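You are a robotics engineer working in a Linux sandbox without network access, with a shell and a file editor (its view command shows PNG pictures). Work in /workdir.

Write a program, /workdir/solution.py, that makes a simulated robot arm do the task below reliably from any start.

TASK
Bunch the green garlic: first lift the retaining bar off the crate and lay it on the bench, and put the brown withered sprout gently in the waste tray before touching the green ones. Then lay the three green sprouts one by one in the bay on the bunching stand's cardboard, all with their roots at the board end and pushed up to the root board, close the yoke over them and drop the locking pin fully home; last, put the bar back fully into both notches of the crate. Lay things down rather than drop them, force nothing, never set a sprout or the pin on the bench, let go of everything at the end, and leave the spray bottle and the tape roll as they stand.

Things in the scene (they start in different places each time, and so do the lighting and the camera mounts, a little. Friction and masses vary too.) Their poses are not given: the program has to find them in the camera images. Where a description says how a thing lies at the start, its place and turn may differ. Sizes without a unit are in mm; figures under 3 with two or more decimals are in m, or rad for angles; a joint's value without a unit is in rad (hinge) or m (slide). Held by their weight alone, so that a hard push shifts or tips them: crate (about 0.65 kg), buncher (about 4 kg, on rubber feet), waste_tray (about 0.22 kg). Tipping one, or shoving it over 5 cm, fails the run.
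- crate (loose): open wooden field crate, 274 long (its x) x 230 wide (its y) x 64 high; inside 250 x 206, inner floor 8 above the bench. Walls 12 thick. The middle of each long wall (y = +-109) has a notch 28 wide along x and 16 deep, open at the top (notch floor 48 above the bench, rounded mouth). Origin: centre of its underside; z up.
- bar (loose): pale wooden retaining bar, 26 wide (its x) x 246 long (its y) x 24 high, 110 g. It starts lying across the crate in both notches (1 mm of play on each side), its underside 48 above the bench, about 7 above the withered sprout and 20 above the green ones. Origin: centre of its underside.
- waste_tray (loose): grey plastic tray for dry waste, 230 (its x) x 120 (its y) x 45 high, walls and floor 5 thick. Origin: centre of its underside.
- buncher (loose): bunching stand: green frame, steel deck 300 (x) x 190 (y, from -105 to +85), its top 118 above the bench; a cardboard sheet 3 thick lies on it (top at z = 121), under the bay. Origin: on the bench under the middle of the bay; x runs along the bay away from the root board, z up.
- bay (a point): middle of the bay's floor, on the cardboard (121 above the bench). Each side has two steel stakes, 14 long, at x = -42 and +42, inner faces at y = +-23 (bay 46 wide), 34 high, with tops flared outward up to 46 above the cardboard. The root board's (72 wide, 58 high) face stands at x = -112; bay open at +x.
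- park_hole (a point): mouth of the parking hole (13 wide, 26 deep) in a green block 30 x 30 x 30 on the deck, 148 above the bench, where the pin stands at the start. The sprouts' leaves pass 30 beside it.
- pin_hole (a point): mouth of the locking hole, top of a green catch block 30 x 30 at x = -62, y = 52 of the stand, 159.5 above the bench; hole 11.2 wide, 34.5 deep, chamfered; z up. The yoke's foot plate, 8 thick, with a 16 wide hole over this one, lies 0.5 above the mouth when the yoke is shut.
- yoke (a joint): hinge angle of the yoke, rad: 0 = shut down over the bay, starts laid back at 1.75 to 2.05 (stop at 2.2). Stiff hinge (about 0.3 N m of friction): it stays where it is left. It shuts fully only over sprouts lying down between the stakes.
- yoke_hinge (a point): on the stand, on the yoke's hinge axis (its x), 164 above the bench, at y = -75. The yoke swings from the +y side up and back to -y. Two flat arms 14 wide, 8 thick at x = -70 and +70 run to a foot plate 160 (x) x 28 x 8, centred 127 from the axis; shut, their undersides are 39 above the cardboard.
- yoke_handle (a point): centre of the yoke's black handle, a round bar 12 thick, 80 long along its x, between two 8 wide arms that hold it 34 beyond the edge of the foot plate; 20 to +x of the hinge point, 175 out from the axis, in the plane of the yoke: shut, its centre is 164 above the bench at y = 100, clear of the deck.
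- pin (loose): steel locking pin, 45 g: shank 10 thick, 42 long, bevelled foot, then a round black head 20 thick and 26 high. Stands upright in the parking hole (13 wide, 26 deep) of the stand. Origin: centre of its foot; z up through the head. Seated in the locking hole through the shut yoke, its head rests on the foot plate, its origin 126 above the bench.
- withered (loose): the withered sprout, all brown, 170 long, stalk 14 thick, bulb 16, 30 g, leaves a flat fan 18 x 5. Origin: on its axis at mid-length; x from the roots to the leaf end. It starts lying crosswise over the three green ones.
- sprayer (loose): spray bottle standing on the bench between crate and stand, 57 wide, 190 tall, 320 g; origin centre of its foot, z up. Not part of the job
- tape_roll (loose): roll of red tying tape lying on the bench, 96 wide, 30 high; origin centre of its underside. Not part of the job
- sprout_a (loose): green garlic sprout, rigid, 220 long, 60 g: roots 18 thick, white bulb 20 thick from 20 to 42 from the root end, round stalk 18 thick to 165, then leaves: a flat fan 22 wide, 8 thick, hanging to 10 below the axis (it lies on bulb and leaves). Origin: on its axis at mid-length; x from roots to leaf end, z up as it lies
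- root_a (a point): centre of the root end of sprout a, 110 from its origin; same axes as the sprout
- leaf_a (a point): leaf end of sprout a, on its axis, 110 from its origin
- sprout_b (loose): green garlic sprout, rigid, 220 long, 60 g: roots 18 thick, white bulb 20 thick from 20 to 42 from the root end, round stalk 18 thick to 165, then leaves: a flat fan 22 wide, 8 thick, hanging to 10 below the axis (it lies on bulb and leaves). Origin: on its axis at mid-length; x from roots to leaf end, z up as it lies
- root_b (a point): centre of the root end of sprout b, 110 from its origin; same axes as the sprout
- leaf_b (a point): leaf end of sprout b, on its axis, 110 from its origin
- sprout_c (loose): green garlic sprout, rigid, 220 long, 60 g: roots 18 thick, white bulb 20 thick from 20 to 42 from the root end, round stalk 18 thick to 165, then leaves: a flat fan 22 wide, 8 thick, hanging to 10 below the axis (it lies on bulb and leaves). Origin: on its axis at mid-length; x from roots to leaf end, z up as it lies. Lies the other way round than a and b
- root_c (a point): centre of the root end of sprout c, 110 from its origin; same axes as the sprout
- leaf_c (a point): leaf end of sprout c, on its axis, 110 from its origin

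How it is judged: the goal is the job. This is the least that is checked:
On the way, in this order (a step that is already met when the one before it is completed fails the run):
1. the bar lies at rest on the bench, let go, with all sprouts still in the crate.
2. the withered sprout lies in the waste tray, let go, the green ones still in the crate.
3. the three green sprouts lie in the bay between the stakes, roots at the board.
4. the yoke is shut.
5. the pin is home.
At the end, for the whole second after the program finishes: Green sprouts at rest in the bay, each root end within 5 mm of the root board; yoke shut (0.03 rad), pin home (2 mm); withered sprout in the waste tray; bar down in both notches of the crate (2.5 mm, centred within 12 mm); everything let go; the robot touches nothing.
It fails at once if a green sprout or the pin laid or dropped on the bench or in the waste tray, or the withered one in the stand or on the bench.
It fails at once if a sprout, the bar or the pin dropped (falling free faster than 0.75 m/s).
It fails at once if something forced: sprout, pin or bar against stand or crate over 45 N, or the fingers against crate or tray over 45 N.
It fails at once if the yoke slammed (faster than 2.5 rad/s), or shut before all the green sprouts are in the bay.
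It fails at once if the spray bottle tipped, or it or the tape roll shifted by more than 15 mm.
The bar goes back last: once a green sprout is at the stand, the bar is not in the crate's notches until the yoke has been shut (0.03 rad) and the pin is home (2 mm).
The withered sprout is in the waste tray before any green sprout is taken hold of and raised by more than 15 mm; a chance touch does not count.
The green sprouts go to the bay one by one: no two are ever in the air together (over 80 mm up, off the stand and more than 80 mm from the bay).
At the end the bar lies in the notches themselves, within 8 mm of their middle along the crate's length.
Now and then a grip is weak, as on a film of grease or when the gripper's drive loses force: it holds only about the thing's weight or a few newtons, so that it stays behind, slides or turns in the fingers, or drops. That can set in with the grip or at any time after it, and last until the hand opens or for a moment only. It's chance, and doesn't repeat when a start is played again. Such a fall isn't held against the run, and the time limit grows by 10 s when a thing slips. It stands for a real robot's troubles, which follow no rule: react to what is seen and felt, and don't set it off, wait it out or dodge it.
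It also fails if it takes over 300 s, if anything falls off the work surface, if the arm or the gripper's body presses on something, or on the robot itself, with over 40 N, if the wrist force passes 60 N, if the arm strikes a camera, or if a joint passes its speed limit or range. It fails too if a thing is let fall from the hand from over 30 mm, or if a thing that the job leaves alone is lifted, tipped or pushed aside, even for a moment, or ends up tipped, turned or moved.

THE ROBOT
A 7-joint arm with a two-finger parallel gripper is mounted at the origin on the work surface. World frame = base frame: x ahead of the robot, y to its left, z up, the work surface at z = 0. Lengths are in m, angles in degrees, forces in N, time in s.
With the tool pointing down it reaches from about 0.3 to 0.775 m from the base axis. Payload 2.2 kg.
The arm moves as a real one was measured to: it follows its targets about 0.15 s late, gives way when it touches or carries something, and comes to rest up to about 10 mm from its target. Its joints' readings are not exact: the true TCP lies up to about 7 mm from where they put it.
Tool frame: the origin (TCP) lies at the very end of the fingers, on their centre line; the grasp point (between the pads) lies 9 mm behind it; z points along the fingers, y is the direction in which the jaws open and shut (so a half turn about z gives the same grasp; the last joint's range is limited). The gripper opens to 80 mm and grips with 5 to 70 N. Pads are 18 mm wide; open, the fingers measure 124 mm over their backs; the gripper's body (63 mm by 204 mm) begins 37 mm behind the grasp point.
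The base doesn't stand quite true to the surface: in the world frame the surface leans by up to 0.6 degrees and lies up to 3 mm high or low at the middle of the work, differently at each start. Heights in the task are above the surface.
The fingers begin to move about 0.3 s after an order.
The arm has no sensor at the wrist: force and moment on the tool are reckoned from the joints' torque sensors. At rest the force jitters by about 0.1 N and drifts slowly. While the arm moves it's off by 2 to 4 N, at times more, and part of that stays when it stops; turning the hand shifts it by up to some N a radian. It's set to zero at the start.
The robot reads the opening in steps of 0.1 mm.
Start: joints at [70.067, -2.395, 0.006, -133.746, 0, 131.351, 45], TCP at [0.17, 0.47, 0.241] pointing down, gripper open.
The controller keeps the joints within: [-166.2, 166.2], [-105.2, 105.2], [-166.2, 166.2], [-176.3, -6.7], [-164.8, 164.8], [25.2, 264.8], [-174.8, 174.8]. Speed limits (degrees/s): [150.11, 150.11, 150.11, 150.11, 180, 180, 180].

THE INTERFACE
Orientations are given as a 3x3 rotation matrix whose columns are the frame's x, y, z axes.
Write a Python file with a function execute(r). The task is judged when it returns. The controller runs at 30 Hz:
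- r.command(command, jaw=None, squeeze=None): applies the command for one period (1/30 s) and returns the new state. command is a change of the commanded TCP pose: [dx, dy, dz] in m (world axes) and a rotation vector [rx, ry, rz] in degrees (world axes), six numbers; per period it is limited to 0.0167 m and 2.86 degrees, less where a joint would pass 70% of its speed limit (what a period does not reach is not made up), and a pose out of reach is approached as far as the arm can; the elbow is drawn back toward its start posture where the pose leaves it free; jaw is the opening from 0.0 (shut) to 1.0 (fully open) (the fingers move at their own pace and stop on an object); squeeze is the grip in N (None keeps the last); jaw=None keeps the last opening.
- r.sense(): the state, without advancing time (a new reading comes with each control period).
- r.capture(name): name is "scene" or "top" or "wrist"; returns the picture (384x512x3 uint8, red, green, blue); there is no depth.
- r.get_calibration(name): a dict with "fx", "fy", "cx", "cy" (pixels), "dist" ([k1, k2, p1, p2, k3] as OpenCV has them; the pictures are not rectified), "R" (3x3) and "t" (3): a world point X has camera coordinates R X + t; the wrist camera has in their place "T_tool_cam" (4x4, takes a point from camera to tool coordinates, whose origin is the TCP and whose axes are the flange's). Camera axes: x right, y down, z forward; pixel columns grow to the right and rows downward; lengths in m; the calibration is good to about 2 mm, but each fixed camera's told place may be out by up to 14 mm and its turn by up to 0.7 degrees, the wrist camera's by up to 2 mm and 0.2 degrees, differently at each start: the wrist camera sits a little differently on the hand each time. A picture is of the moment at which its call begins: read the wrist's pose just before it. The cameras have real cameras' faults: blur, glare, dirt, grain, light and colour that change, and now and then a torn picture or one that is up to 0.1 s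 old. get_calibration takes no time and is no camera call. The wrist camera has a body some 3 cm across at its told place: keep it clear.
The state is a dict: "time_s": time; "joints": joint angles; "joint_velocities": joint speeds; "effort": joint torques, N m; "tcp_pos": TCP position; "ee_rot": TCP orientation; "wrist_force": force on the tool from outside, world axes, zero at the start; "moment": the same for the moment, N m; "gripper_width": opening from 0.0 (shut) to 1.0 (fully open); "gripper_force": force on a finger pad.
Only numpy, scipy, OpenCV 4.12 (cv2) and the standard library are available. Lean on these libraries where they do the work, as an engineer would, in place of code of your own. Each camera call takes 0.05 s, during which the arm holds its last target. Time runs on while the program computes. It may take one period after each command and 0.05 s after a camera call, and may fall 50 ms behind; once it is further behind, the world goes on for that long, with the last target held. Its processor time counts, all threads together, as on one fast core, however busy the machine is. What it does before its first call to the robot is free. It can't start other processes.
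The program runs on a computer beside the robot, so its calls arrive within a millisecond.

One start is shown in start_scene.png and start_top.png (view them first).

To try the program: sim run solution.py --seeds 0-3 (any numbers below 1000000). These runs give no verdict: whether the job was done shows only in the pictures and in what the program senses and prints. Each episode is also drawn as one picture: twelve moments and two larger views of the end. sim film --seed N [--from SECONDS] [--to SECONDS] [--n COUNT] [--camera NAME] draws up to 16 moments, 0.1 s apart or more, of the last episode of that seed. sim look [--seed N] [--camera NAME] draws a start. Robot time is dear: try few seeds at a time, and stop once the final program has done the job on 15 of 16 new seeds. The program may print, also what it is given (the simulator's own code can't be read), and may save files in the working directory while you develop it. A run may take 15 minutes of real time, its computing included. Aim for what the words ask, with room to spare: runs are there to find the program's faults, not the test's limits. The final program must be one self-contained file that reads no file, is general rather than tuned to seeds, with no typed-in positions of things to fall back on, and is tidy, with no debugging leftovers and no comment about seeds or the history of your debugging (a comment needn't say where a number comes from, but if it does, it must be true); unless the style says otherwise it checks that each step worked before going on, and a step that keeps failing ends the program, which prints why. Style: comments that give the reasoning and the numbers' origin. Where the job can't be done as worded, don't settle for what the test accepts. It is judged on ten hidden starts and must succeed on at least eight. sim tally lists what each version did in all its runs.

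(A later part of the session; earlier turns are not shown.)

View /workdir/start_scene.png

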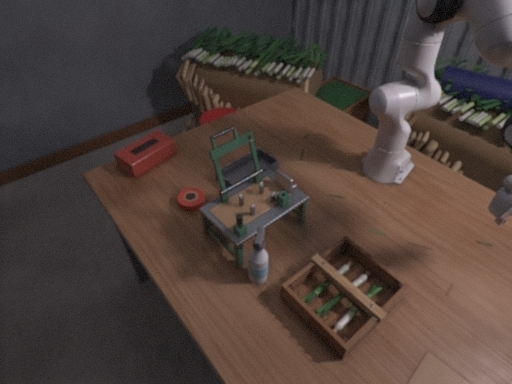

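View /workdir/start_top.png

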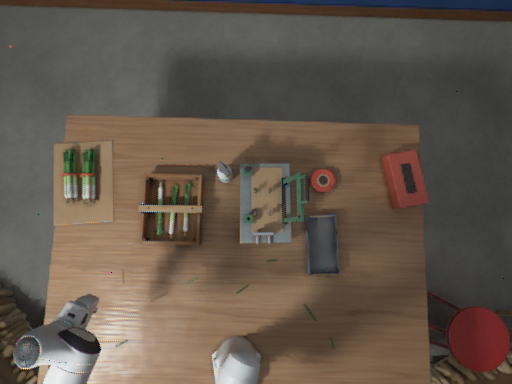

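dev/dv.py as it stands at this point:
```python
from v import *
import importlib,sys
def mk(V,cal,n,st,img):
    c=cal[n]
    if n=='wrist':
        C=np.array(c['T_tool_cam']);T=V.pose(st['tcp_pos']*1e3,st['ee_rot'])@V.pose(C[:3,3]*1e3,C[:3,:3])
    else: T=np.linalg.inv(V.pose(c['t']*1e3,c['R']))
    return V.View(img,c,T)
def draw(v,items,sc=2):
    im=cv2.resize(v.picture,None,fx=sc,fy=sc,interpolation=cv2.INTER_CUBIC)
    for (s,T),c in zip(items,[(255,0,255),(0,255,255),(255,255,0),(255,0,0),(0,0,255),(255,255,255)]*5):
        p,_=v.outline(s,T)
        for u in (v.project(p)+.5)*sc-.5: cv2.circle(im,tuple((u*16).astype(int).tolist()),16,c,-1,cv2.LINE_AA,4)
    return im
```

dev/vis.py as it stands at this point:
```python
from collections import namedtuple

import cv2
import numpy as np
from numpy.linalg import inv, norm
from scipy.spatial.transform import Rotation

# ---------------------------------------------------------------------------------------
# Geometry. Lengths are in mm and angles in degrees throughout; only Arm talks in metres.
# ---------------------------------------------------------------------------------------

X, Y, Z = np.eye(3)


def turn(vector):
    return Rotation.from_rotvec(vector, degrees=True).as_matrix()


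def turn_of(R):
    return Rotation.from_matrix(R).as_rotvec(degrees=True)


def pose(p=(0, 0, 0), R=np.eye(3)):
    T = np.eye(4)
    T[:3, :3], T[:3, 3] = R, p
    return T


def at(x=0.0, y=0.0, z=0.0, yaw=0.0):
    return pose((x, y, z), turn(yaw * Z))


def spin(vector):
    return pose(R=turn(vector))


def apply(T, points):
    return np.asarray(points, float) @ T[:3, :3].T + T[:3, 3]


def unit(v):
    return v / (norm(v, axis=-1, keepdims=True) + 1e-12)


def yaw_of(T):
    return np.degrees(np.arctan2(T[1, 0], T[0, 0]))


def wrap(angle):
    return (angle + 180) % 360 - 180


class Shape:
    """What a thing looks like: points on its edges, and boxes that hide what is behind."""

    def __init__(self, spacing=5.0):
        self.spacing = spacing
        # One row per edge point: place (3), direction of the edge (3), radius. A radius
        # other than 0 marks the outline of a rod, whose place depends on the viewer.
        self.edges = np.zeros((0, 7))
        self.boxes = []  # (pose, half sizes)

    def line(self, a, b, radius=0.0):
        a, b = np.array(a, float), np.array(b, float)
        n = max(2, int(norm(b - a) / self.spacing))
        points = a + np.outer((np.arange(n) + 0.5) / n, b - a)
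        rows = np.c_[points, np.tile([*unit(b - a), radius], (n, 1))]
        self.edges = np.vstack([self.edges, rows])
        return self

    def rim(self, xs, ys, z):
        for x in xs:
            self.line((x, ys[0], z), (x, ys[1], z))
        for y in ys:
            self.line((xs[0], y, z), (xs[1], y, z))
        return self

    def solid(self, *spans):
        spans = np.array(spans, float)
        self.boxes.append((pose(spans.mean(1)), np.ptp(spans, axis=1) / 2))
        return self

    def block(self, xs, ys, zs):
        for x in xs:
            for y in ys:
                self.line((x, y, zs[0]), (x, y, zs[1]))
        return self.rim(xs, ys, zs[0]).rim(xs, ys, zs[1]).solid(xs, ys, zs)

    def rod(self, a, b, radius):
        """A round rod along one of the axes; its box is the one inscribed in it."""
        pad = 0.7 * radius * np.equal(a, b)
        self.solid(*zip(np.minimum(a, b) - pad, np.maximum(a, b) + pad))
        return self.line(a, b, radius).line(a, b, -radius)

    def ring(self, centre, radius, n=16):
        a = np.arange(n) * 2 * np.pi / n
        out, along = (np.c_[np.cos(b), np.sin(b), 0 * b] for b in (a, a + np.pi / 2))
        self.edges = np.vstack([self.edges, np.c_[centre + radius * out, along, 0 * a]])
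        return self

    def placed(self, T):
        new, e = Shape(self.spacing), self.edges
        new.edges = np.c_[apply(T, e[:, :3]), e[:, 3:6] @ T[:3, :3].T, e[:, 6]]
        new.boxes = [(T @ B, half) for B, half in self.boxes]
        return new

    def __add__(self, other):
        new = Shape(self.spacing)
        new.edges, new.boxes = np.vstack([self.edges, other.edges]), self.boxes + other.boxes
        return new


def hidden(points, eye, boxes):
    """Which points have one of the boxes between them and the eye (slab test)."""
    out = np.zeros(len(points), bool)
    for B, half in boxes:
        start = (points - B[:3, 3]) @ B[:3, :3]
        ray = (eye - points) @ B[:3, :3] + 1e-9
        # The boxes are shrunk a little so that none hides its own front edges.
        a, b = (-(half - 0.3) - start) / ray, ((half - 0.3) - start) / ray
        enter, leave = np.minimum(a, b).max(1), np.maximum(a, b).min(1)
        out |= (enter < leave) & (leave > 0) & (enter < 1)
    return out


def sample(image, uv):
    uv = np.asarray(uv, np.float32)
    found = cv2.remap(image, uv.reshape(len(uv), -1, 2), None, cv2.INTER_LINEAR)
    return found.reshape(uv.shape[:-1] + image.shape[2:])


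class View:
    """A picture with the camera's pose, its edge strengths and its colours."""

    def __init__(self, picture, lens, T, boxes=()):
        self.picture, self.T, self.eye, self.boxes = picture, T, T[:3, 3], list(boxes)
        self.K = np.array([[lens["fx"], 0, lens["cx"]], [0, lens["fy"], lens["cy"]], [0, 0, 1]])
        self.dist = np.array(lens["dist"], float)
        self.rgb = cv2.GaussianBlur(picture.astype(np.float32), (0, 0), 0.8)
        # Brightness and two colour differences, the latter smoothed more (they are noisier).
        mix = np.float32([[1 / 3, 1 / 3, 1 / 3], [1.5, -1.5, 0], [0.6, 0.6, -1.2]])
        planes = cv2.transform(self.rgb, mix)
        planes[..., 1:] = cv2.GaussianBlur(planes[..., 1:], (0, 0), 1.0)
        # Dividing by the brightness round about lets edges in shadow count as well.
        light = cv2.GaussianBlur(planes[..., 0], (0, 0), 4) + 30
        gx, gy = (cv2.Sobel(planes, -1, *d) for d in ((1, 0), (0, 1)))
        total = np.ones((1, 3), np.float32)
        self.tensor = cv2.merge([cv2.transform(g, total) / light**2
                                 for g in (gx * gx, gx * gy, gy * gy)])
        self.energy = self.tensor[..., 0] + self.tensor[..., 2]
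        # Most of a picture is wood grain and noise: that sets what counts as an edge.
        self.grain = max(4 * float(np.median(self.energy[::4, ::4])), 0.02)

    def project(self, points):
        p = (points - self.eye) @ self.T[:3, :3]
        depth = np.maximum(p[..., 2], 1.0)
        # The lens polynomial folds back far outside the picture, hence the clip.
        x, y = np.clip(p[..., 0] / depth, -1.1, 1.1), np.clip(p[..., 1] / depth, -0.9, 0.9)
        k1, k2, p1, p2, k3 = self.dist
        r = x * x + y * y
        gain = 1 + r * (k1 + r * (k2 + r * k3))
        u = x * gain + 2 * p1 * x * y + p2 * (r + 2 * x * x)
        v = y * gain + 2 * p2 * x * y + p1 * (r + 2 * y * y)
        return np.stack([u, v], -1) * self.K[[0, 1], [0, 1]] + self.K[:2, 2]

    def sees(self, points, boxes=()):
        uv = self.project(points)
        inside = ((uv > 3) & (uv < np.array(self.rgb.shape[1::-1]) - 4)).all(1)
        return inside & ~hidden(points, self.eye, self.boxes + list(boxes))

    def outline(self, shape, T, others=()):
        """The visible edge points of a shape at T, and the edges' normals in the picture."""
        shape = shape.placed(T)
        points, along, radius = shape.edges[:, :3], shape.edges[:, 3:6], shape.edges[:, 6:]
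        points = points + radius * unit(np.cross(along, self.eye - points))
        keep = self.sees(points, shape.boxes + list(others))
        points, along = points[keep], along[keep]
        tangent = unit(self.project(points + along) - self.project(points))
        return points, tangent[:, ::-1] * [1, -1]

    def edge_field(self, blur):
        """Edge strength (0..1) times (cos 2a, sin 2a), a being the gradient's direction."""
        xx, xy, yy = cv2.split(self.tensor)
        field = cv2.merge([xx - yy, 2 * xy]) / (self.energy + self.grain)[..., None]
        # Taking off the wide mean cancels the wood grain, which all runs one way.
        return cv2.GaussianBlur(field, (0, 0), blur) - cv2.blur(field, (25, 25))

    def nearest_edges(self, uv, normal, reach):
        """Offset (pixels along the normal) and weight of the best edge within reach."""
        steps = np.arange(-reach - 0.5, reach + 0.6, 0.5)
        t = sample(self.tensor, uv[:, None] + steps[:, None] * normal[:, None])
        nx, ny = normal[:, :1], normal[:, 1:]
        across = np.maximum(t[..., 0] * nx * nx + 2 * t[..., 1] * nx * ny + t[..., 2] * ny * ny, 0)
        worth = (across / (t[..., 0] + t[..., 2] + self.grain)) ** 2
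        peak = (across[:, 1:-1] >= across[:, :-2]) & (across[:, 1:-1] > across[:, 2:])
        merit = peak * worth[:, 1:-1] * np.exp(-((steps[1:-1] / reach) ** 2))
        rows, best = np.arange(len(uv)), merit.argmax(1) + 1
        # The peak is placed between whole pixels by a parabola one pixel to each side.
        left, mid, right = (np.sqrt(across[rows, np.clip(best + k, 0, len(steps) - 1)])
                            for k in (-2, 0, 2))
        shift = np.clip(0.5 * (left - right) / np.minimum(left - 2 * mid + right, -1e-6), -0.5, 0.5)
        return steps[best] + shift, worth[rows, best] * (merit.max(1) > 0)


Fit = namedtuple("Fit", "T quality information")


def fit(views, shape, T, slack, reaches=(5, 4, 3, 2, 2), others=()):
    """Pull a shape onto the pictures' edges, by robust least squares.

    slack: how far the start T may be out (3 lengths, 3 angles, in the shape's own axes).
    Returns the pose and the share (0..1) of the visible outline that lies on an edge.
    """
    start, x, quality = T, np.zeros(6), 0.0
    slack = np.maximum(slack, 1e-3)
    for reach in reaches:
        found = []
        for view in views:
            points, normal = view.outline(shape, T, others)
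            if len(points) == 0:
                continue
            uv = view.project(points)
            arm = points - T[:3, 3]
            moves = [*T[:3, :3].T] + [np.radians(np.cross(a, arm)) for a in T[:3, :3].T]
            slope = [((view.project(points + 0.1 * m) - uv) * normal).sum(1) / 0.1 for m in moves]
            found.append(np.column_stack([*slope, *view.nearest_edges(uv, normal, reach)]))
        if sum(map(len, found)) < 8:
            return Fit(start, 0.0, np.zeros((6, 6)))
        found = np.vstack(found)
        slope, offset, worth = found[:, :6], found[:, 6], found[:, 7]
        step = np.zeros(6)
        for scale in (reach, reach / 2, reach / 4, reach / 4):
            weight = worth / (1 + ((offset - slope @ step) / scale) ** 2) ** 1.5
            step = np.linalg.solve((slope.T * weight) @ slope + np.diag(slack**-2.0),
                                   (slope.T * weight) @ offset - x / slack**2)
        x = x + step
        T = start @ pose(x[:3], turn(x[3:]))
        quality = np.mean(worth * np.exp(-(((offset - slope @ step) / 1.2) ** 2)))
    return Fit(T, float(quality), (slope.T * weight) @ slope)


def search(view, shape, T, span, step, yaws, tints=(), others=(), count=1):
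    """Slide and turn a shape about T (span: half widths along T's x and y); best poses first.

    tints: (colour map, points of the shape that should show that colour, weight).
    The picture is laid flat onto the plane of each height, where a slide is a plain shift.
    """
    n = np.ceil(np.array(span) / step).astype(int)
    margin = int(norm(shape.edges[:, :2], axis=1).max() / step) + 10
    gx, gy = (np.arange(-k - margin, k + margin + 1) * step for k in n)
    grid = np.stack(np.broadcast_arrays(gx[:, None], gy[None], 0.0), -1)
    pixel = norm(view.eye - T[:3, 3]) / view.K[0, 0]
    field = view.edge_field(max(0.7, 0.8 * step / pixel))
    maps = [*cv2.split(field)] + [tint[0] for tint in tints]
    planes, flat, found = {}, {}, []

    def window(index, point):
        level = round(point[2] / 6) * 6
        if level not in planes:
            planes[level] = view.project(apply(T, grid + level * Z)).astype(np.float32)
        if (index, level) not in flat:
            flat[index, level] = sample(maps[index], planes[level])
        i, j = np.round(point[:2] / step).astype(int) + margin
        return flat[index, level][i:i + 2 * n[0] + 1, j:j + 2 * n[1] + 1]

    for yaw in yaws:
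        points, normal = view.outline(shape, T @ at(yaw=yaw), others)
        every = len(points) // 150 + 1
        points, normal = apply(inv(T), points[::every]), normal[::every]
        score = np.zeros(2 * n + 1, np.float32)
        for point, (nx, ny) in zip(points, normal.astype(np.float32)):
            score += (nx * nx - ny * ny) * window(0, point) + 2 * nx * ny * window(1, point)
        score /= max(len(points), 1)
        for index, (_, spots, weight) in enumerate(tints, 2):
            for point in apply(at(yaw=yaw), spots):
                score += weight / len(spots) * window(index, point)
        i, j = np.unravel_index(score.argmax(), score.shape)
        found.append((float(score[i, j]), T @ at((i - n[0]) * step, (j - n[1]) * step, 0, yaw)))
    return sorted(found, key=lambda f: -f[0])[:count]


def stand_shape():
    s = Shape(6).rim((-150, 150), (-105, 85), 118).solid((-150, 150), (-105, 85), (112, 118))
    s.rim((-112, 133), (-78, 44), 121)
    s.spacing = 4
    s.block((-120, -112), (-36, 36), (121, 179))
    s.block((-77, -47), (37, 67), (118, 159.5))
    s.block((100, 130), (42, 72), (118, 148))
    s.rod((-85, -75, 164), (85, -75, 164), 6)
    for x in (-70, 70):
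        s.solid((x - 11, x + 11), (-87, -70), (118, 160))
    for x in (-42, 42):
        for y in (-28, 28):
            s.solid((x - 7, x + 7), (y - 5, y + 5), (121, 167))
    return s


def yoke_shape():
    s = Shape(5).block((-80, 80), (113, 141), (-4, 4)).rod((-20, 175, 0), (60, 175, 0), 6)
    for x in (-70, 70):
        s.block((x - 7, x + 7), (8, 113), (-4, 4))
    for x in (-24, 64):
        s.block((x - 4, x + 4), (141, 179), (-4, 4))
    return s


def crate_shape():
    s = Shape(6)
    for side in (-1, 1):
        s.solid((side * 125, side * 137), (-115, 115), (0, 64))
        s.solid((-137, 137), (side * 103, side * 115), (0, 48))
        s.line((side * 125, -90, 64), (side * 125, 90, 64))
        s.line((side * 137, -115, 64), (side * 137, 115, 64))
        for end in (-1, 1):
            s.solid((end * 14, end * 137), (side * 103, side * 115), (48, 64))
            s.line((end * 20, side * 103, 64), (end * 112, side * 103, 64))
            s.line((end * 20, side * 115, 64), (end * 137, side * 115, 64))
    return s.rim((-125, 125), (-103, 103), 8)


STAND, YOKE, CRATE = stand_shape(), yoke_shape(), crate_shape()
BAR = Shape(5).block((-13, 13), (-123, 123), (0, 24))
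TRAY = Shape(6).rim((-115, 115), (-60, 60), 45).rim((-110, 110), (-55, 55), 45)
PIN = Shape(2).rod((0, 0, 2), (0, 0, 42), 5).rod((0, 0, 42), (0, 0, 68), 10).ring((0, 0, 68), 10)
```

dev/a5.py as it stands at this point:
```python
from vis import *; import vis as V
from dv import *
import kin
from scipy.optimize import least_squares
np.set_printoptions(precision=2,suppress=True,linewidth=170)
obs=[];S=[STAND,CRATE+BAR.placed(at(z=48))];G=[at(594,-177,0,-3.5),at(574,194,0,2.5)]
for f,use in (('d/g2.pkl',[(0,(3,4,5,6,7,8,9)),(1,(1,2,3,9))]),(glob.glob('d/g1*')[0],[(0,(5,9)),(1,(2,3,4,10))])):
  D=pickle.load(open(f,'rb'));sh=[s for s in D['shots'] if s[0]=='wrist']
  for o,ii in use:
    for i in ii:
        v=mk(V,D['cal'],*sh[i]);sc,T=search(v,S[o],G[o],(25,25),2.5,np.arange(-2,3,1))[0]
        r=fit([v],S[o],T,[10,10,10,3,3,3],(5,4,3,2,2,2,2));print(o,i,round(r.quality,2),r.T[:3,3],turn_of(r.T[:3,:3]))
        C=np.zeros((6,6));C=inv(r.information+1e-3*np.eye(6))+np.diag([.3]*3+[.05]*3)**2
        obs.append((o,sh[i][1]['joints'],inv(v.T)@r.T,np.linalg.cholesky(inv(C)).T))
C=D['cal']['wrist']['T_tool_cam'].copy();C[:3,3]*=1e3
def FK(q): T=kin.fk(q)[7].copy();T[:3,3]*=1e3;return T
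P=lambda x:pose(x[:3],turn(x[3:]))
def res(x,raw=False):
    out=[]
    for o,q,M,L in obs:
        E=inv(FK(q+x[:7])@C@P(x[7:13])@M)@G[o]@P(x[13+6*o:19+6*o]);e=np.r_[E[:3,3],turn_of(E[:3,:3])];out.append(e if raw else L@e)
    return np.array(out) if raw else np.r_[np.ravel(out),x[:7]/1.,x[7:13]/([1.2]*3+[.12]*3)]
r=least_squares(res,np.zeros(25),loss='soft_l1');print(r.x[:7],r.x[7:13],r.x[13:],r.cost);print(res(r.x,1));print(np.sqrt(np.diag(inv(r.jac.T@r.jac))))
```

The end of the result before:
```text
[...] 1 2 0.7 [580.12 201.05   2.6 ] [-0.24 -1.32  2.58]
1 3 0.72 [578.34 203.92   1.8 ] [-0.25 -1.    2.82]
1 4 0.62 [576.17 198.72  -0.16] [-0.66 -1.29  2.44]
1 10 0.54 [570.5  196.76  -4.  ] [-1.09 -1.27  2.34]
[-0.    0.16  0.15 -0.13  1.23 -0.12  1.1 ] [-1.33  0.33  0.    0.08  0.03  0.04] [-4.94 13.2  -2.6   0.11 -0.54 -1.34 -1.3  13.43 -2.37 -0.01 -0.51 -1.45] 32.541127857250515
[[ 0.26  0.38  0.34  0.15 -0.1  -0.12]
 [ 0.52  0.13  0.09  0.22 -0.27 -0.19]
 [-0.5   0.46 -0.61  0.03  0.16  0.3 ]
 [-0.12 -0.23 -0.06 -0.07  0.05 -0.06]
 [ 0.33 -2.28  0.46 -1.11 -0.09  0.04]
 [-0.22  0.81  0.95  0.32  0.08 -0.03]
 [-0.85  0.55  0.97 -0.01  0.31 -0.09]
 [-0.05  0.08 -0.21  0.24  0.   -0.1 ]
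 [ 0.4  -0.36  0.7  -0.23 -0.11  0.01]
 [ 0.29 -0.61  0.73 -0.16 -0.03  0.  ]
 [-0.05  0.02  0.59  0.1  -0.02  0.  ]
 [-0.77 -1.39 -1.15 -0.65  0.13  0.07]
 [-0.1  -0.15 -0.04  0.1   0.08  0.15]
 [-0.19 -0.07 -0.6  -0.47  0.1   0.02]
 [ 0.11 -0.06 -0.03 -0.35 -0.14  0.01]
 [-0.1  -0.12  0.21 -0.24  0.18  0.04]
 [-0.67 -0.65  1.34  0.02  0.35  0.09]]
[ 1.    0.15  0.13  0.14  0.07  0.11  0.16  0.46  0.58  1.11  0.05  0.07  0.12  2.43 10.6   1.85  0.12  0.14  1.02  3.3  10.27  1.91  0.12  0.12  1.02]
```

```bash
cd /workdir; cat > dev/g3.py <<'E'
import pickle,time
def execute(r):
    cal={n:r.get_calibration(n) for n in('scene','top','wrist')}
    pickle.dump(dict(cal=cal,shots=[(n,r.sense(),r.capture(n)) for n in ('top','top','top','scene','scene','wrist','wrist')]),open('dev/d/s_%d.pkl'%(cal['wrist']['T_tool_cam'][0,3]*1e9),'wb'))
E
time sim run dev/g3.py --seeds 10-21 | grep -c ran; cd dev; cat > a6.py <<'E'
from vis import *; import vis as V
from dv import *
np.set_printoptions(precision=2,suppress=True,linewidth=170)
out=[]
S=Shape(2).block((-9,9),(40,55),(-18,0)).block((-9,9),(-55,-40),(-18,0))
for f in sorted(glob.glob('d/s_*')):
    D=pickle.load(open(f,'rb'));C=D['cal']['wrist']['T_tool_cam'].copy();C[:3,3]*=1e3
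    print(C[:3,3],turn_of(C[:3,:3]),D['cal']['wrist']['fx'],(-D['cal']['top']['R'].T@D['cal']['top']['t'])*1e3)
    v=View(D['shots'][-1][2],D['cal']['wrist'],C);im=draw(v,[(S,np.eye(4))],5)[280*5:];out.append(np.hstack([im[:,:110*5],im[:,290*5:380*5]]))
sheet(out[:6],'../m.png',2)
E
python3 a6.py
```

View /workdir/m.png

```text
12
[ 83.06  23.38 -91.95] [-17.46 -17.4   88.69] 313.552 [ 465.95  -23.18 1375.45]
[ 83.06  23.39 -91.96] [-17.46 -17.4   88.69] 313.552 [ 433.78  -60.11 1349.03]
[ 83.06  23.38 -91.95] [-17.46 -17.4   88.69] 313.552 [ 459.54  -33.56 1360.6 ]
[ 83.06  23.38 -91.95] [-17.46 -17.4   88.69] 313.552 [ 429.37  -37.64 1358.04]
[ 83.06  23.38 -91.96] [-17.46 -17.4   88.69] 313.552 [ 418.87  -17.98 1374.12]
[ 83.06  23.38 -91.96] [-17.46 -17.4   88.69] 313.552 [ 449.54  -16.01 1336.35]
[ 83.06  23.38 -91.95] [-17.46 -17.4   88.69] 313.552 [ 410.72  -37.63 1330.2 ]
[ 83.06  23.38 -91.96] [-17.46 -17.4   88.69] 313.552 [ 423.02  -22.14 1330.26]
[ 83.06  23.38 -91.96] [-17.46 -17.4   88.69] 313.552 [ 459.32  -66.25 1354.21]
[ 83.06  23.38 -91.95] [-17.46 -17.4   88.69] 313.552 [ 449.61  -40.26 1338.94]
[ 83.06  23.38 -91.95] [-17.46 -17.4   88.69] 313.552 [ 424.33  -22.12 1355.22]
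[ 83.06  23.38 -91.95] [-17.46 -17.4   88.69] 313.552 [ 445.65  -43.79 1346.2 ]

real	0m22.364s
user	0m0.030s
sys	0m0.012s
```

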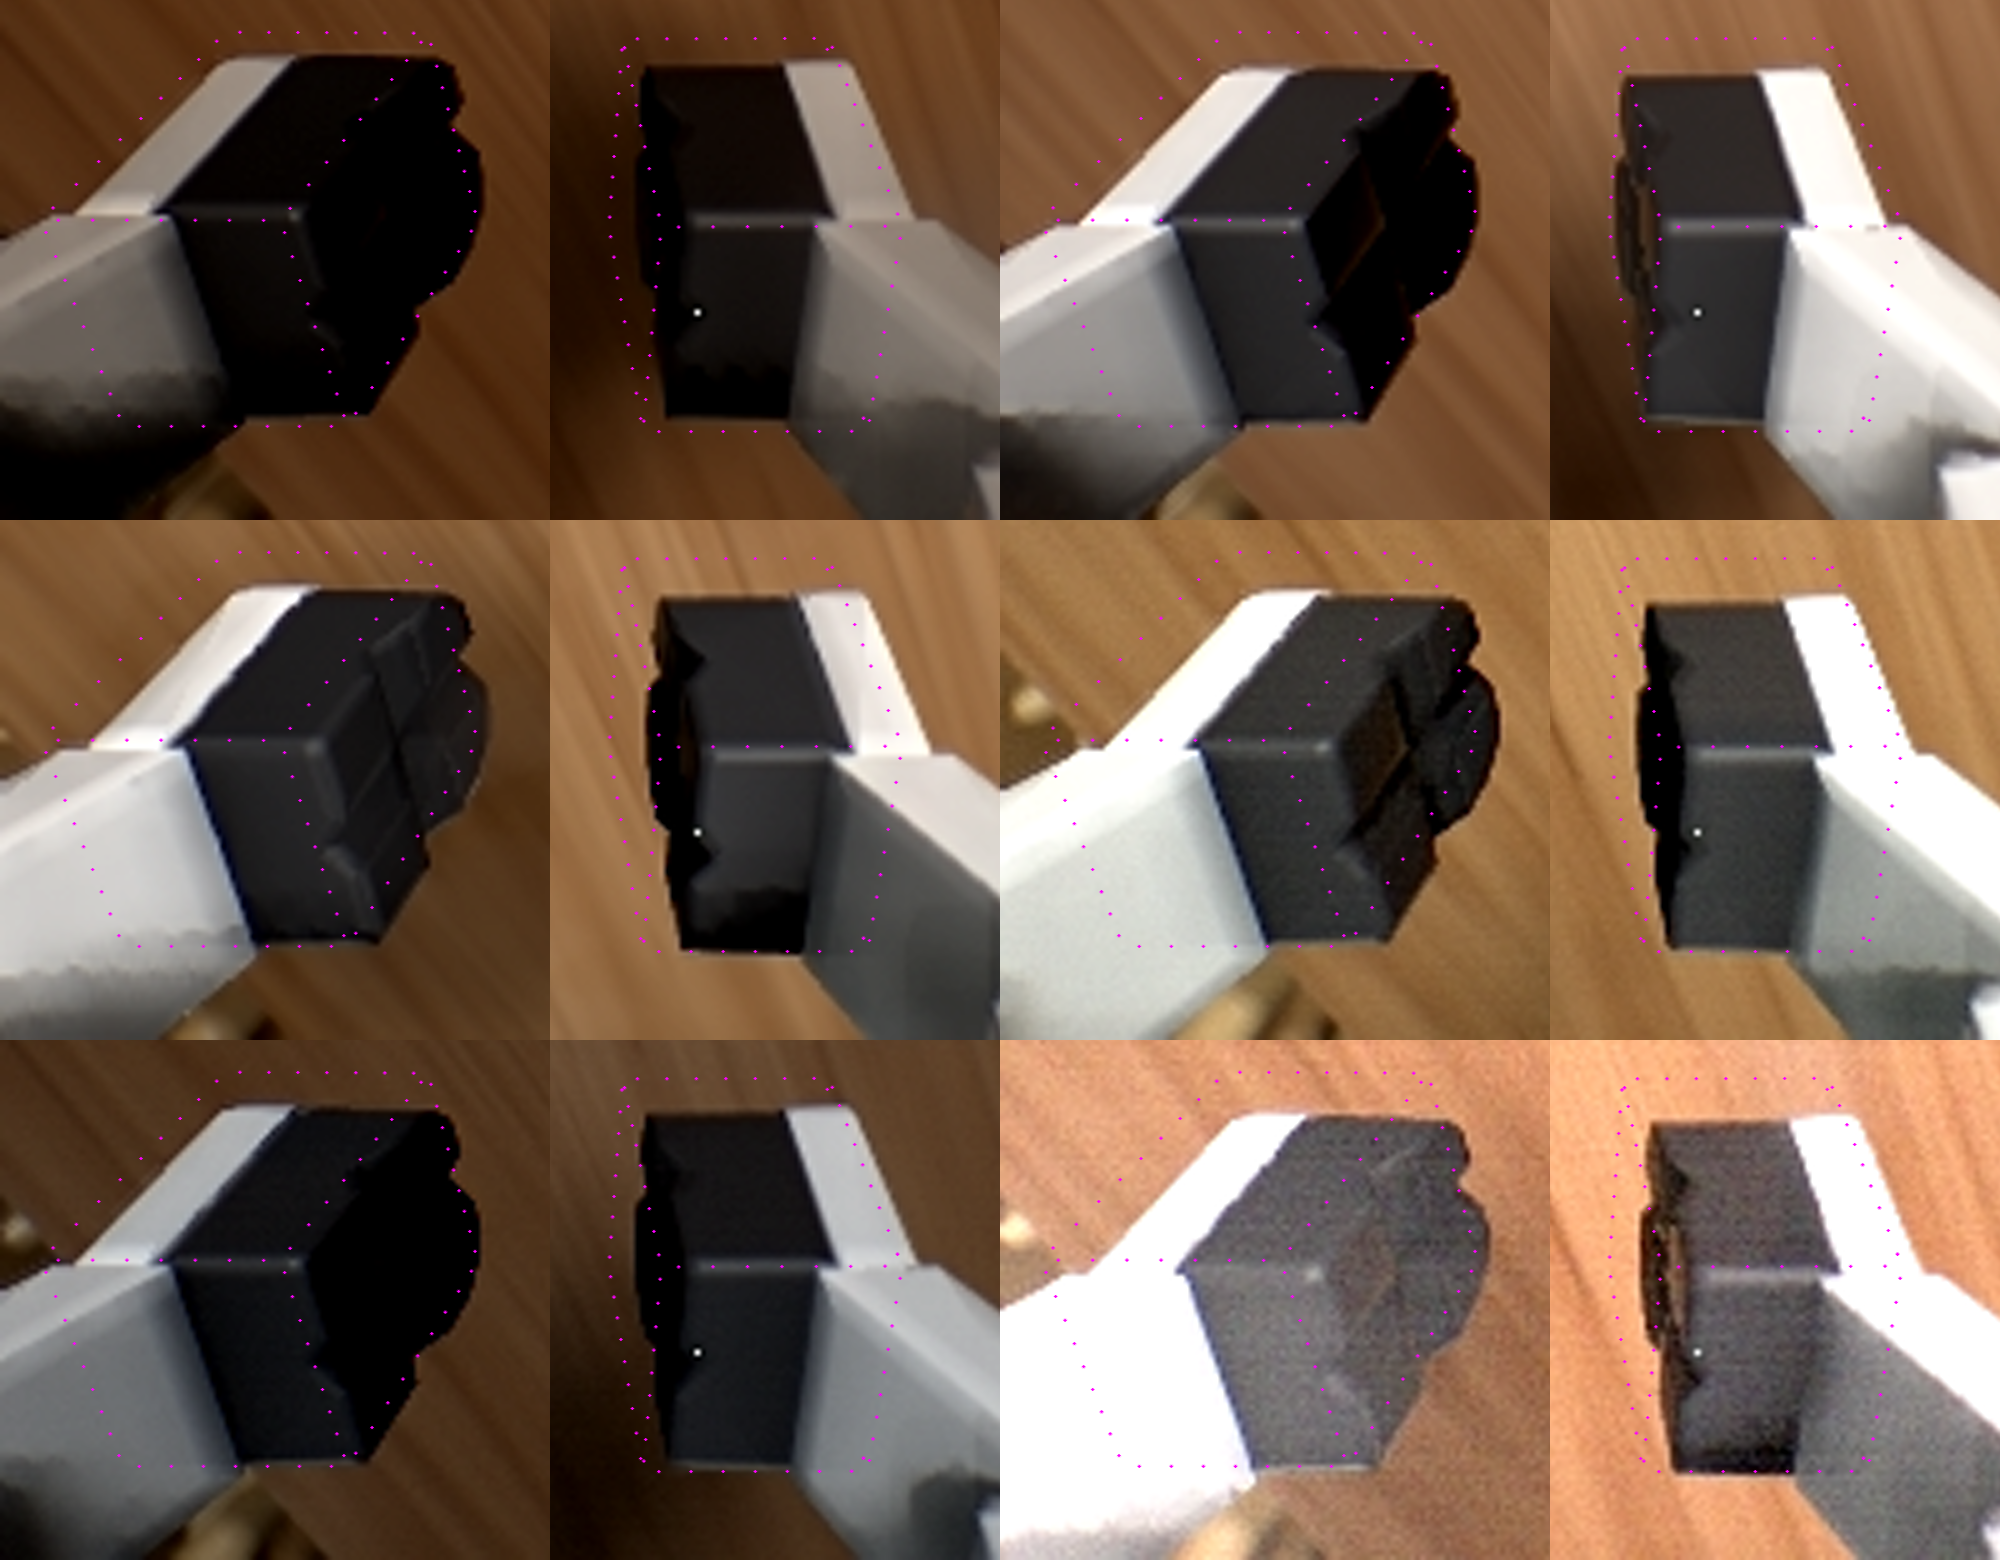

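```bash
cd /workdir/dev; cat > a7.py <<'E'
from vis import *; import vis as V
from dv import *
np.set_printoptions(precision=2,suppress=True,linewidth=170)
W=[]
for f in sorted(glob.glob('d/s_*'))+['d/g2.pkl']:
    D=pickle.load(open(f,'rb'));C=D['cal']['wrist']['T_tool_cam'].copy();C[:3,3]*=1e3
    W.append(View([s for s in D['shots'] if s[0]=='wrist'][0][2],D['cal']['wrist'],C))
def shp(p):
    zt,zb,y1,y2,y3,y4,y5,y6=p;s=Shape(1)
    for k in(-1,1):
        s.line((8.7,k*41.5,zt),(8.7,k*49,zt)).line((-8.7,k*41.5,zb),(-8.7,k*48,zb))
        s.line((8.7,k*y1,-3.5),(8.7,k*y2,-17)).line((7,k*y3,-18),(-7,k*y4,-18)).line((8.7,k*y5,-4),(8.7,k*y6,-16.5))
    return s
def ev(p):
    R=[fit([v],shp(p),np.eye(4),[2,2,2,0,0,0],(8,6,4,2,2)) for v in W];return R
def coord(p,f,steps):
    b=f(p)
    for st in steps:
        for i in range(len(p)):
            for d in(-st,st):
                while 1:
                    q=p.copy();q[i]+=d;c=f(q)
                    if c>b:b,p=c,q
                    else:break
        print(b,p)
    return p
if __name__=='__main__':
  def f(p):
    R=ev(p);return np.mean([r.quality for r in R])-.1*norm(np.median([r.T[:3,3] for r in R],0))**2
  p=coord(np.array([-2.7,-18,50,49.5,49.5,49.5,54.5,54]),f,[.5,.25,.1])
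  R=ev(p);out=[]
  for v,r in zip(W,R):
    print(r.T[:3,3],r.quality);im=draw(v,[(shp(p),r.T)],5)[280*5:];out.append(np.hstack([im[:,:110*5],im[:,290*5:380*5]]))
  print(np.mean([r.T[:3,3] for r in R],0));sheet(out[7:],'../m.png',2)
E
python3 a7.py
cat > a8.py <<'E'
from vis import *; import vis as V
from dv import *
from a7 import coord
G=at(594,-177,0,-3.5);W=[]
for f,ii in (('d/g2.pkl',(3,4,5,6,7,8,9)),(glob.glob('d/g1*')[0],(5,6,9))):
    D=pickle.load(open(f,'rb'));sh=[s for s in D['shots'] if s[0]=='wrist']
    for i in ii:
        v=mk(V,D['cal'],*sh[i]);sc,T=search(v,STAND,G,(25,25),2.5,np.arange(-2,3,1))[0];W.append((v,fit([v],STAND,T,[10,10,10,3,3,3]).T))
def shp(p):
    c0,c1,c2,c3,b0,px,py,rr,d0,d1,dz=p
    s = Shape(6).rim((d0, d1), (-105, 85), 118).solid((-150, 150), (-105, 85), (112, 118))
    s.rim((c0,c1), (c2,c3), 121)
    s.spacing = 4
    s.block((b0, -112), (-36, 36), (121, 179))
    s.block((-77, -47), (37, 67), (118, 159.5))
    s.block((px-15, px+15), (py-15,py+15), (118, 148))
    s.rod((-85, -75, 164), (85, -75, 164), rr)
    s.boxes+=STAND.boxes[5:]
    return s
def f(p):return np.mean([fit([v],shp(p),T,[10,10,10,3,3,3],(3,2,2)).quality for v,T in W])
p=coord(np.array([-112,133,-78,44,-120,115,57,6,-150,150,0.]),f,[1,.5,.25])
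E
python3 a8.py
```

View /workdir/m.png

```text
0.47122709681126085 [ -4.7 -19.   49.   49.5  49.   49.5  54.5  54. ]
0.5383551349795097 [ -4.45 -18.75  49.25  49.25  49.    49.    54.25  54.5 ]
0.5700120193931446 [ -4.35 -18.65  49.45  49.45  48.9   48.8   54.55  54.5 ]
[0.48 1.36 0.92] 0.811629106083019
[-1.46  0.22  1.97] 0.7329986192381452
[-0.11  2.4   0.43] 0.8259539350684737
[-1.75  1.91  1.83] 0.783277281187188
[0.04 1.54 0.62] 0.8000213644691727
[-0.94  2.04  0.94] 0.7459456321401979
[-0.95  1.08  0.14] 0.7828613647107461
[0.73 1.39 0.  ] 0.7388409109951671
[ 0.43 -0.32  0.05] 0.7801232351732895
[-0.94  1.66 -0.27] 0.7821119448422879
[1.16 0.96 0.43] 0.7500324303613684
[-0.62  0.31  1.16] 0.855061790251902
[0.1  1.52 0.41] 0.7761288722652522
[-0.3   1.23  0.66]
0.621055637573001 [-112.  133.  -78.   42. -121.  115.   55.    7. -150.  149.    0.]
0.6282720591786322 [-112.   132.5  -78.    42.  -121.   114.5   55.     6.5 -150.   149.     0. ]
0.6311920998252896 [-112.25  132.5   -78.25   42.25 -120.75  114.75   55.      6.75 -149.75  149.      0.  ]
```

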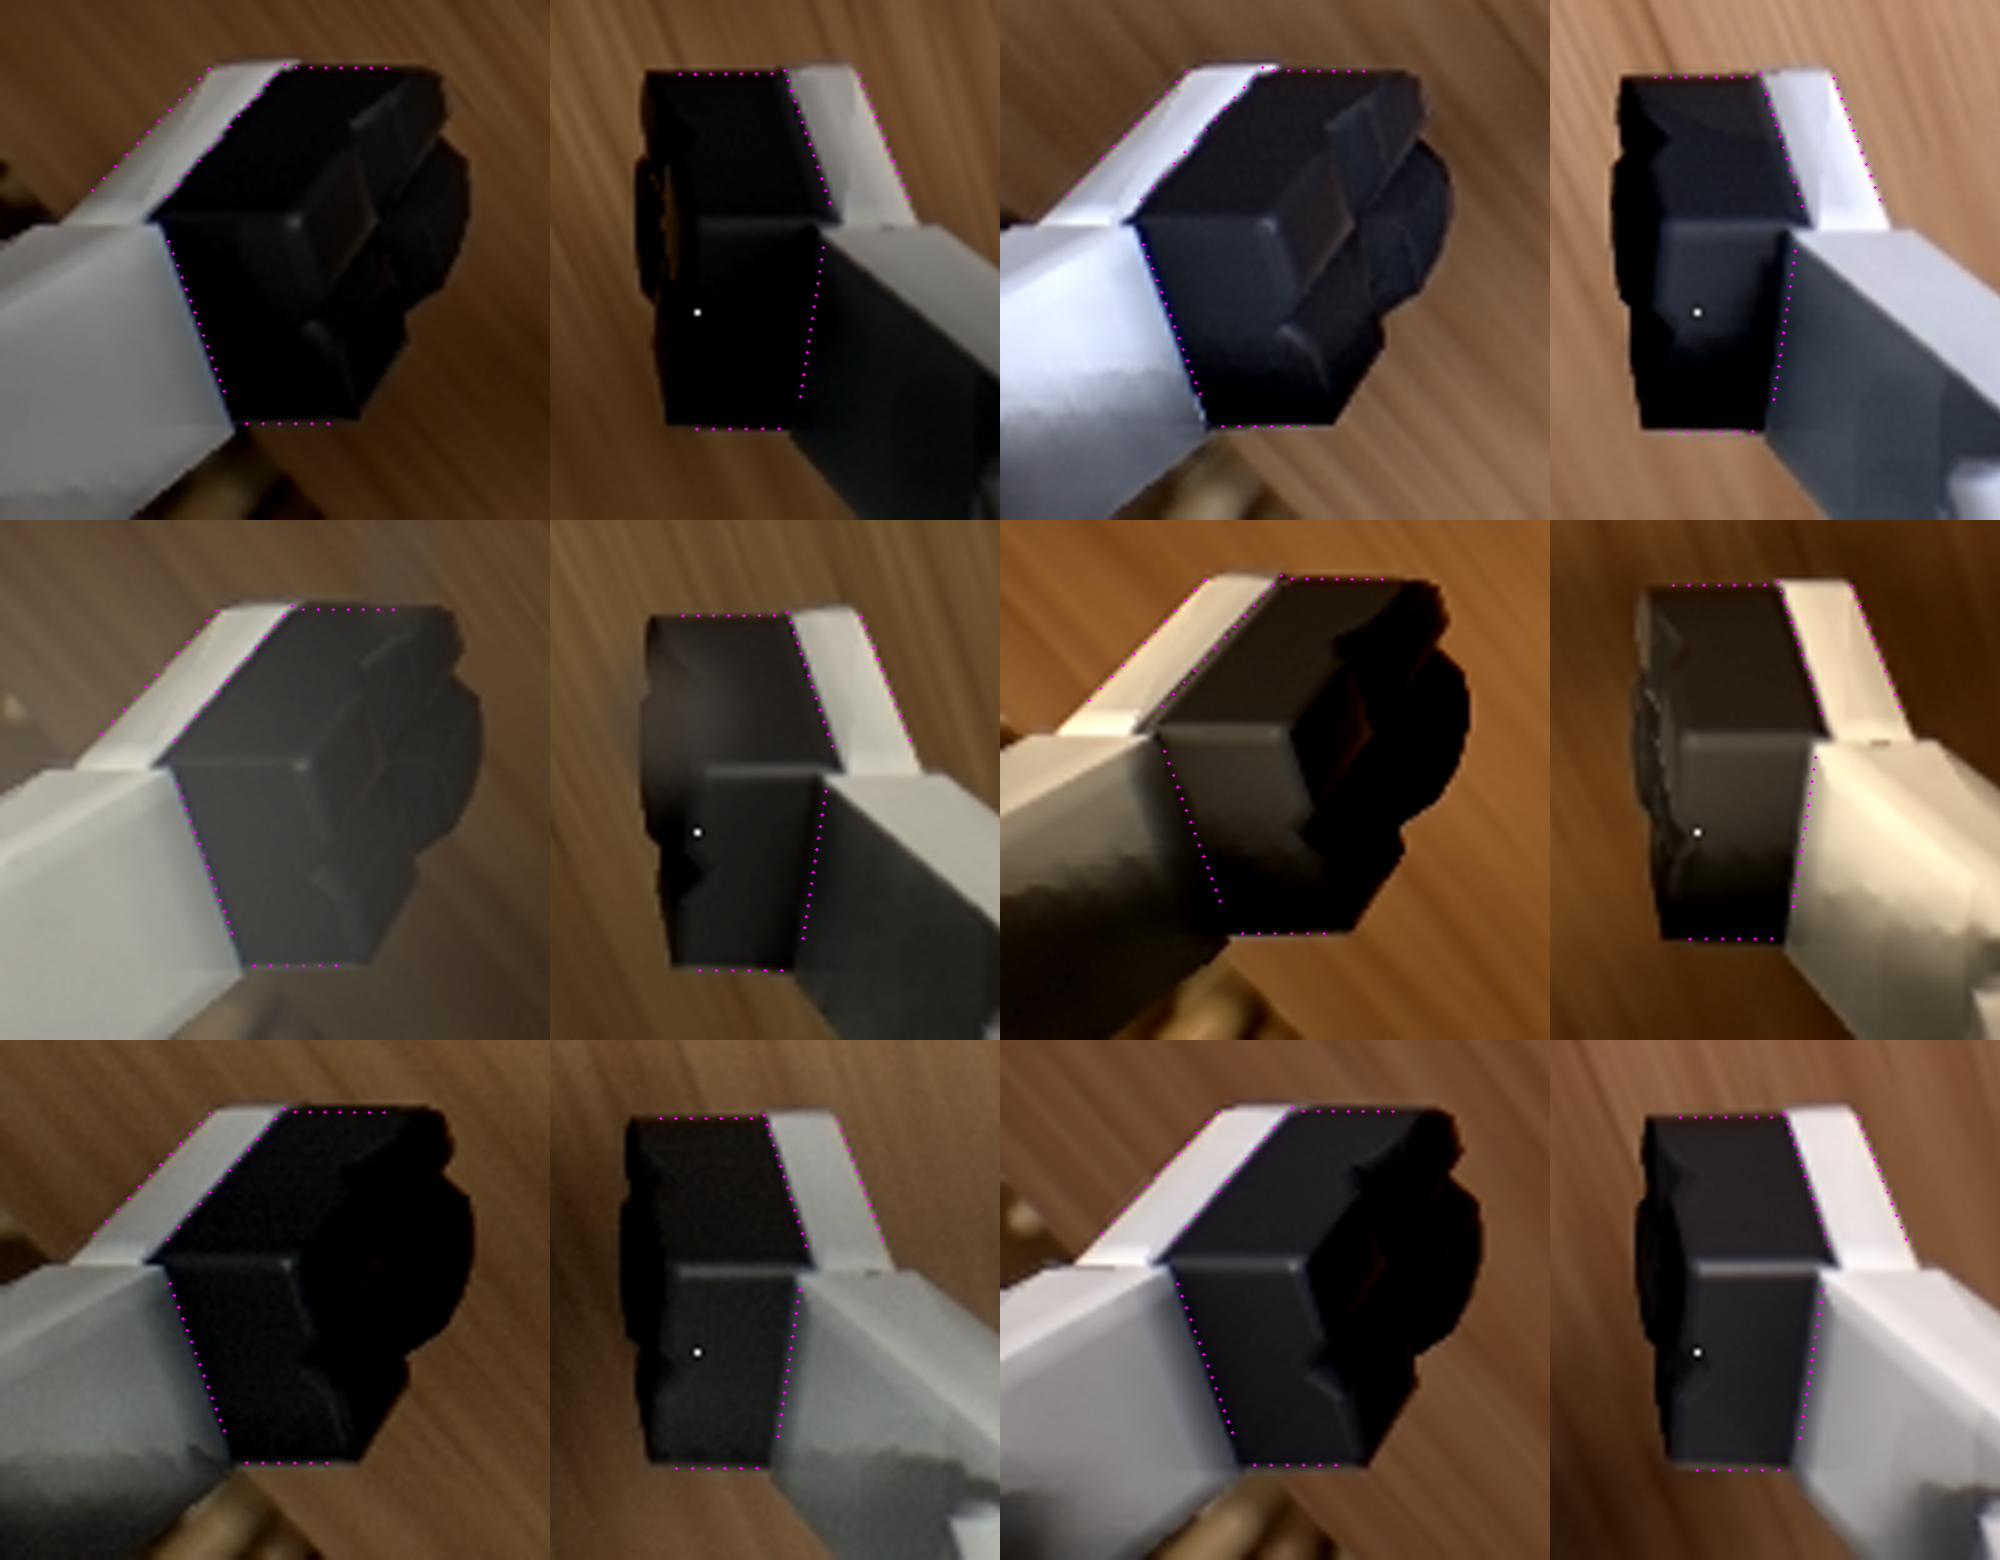

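```bash
cd /workdir/dev; sed -i 's/(-112, 133), (-78, 44)/(-112, 132), (-78, 42)/; s/(100, 130), (42, 72)/(100, 130), (40, 70)/; s/(85, -75, 164), 6)/(85, -75, 164), 6.8)/; s/(-120, -112)/(-120.5, -112)/' vis.py; python3 a5.py | tail -20; sed 's/\[1.2\]\*3+\[.12\]\*3/[3]*3+[1]*3/' a5.py > t.py; python3 t.py | tail -19
```

```text
1 10 0.54 [570.5  196.76  -4.  ] [-1.09 -1.27  2.34]
[-0.    0.08  0.31 -0.2   1.33 -0.08  0.94] [-2.05  0.59  0.18  0.09  0.1   0.06] [-4.1  16.35 -1.68  0.12 -0.64 -0.92 -2.19 16.12 -2.07  0.05 -0.55 -1.17] 28.126042718698347
[[-0.39 -0.16 -0.24 -0.1   0.12 -0.09]
 [ 0.29  0.48  0.19  0.17 -0.1  -0.07]
 [ 0.35 -0.15  0.27 -0.04 -0.23  0.02]
 [-0.81 -0.92 -1.01 -0.27  0.09 -0.02]
 [ 0.03 -0.5   0.43 -0.39  0.15  0.05]
 [ 0.05  1.64  1.07  0.65 -0.03  0.07]
 [ 0.89 -1.31 -1.18 -0.3  -0.14  0.14]
 [-0.05  0.13 -0.1   0.22 -0.04 -0.08]
 [ 0.46 -0.46  0.67 -0.23 -0.11 -0.01]
 [ 0.4  -0.69  0.63 -0.15  0.   -0.02]
 [-0.28  0.06  0.18 -0.   -0.   -0.01]
 [-0.11 -1.05 -0.19 -0.57 -0.02  0.09]
 [ 0.37  1.03  0.42  0.47 -0.06  0.26]
 [-0.11 -0.12 -0.44 -0.44  0.08  0.02]
 [ 0.18  0.01  0.13 -0.31 -0.17  0.03]
 [-0.06 -0.08  0.33 -0.16  0.19  0.03]
 [-0.69 -0.64  1.55  0.06  0.28  0.08]]
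[ 1.    0.15  0.13  0.14  0.06  0.12  0.17  0.47  0.58  1.14  0.05  0.07  0.14  2.35 10.61  1.89  0.12  0.13  1.02  3.37 10.25  1.93  0.12  0.13  1.02]
[-0.    0.07  0.32 -0.19  1.35 -0.1   0.36] [-1.47  0.96  0.23  0.11 -0.09  0.6 ] [-4.09 16.66 -1.49  0.12 -0.65 -0.89 -2.32 16.42 -1.88  0.06 -0.56 -1.15] 26.05796049684197
[[-0.42 -0.16 -0.26 -0.1   0.14 -0.09]
 [ 0.28  0.48  0.16  0.17 -0.09 -0.06]
 [ 0.34 -0.15  0.24 -0.03 -0.22  0.03]
 [-0.85 -0.91 -1.04 -0.26  0.1  -0.03]
 [-0.01 -0.52  0.42 -0.38  0.16  0.05]
 [ 0.03  1.62  1.13  0.61 -0.02  0.07]
 [ 0.88 -1.33 -1.02 -0.34 -0.16  0.14]
 [-0.05  0.12 -0.1   0.23 -0.04 -0.08]
 [ 0.47 -0.45  0.7  -0.22 -0.11 -0.01]
 [ 0.41 -0.69  0.67 -0.14  0.01 -0.02]
 [-0.24  0.04  0.05 -0.04 -0.02 -0.02]
 [-0.14 -1.05 -0.24 -0.56 -0.    0.09]
 [ 0.34  1.03  0.49  0.44 -0.04  0.26]
 [-0.11 -0.11 -0.44 -0.42  0.08  0.02]
 [ 0.17 -0.    0.13 -0.29 -0.17  0.03]
 [-0.07 -0.06  0.34 -0.14  0.19  0.03]
 [-0.68 -0.61  1.64  0.08  0.25  0.08]]
[ 1.    0.15  0.13  0.14  0.06  0.12  0.77  1.17  1.17  2.63  0.05  0.29  0.71  2.35 10.61  3.15  0.12  0.13  1.02  3.37 10.25  3.18  0.12  0.12  1.02]
```

```bash
cd /workdir/dev; cat > a9.py <<'E'
from vis import *; import vis as V
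from dv import *
import time
np.set_printoptions(precision=0,suppress=True,linewidth=170)
D=pickle.load(open('d/g2.pkl','rb'));c=D['cal']['top']
TC=inv(pose(c['t']*1e3,c['R']))
def tints(v):
    l=np.log(cv2.GaussianBlur(v.rgb,(0,0),.8)+8)
    a=l[...,0]-l[...,1];b=l[...,1]-l[...,2]
    g=np.stack(np.meshgrid(np.arange(250,750,20),np.arange(-400,400,20),0),-1).reshape(-1,3)
    uv=v.project(g)[None];a0=np.median(sample(a,uv));b0=np.median(sample(b,uv));l0=np.median(sample(l[...,1],uv))
    return a-a0,b-b0,l[...,1]-l0,a0,b0
if __name__=='__main__':
  out=[]
  for s in (100,105,115,116,120,125,127,134):
    v=View(cv2.imread(f'top/{s}.png')[...,::-1].copy(),c,TC);a,b,l,a0,b0=tints(v);print(s,'%.2f %.2f'%(a0,b0))
    g=lambda m:np.dstack([np.clip(m*255,0,255).astype(np.uint8)]*3)
    out+=[x[120:310,120:380] for x in (v.picture,g(-a/.7),g(-b/.7),g((b-a)/.7))]
  sheet(out,'../m.png',8)
E
python3 a9.py
```

View /workdir/m.png

```text
100 0.20 0.22
105 0.12 0.25
115 0.18 0.15
116 0.12 0.11
120 0.15 0.20
125 0.16 0.15
127 0.16 0.13
134 0.18 0.21
```

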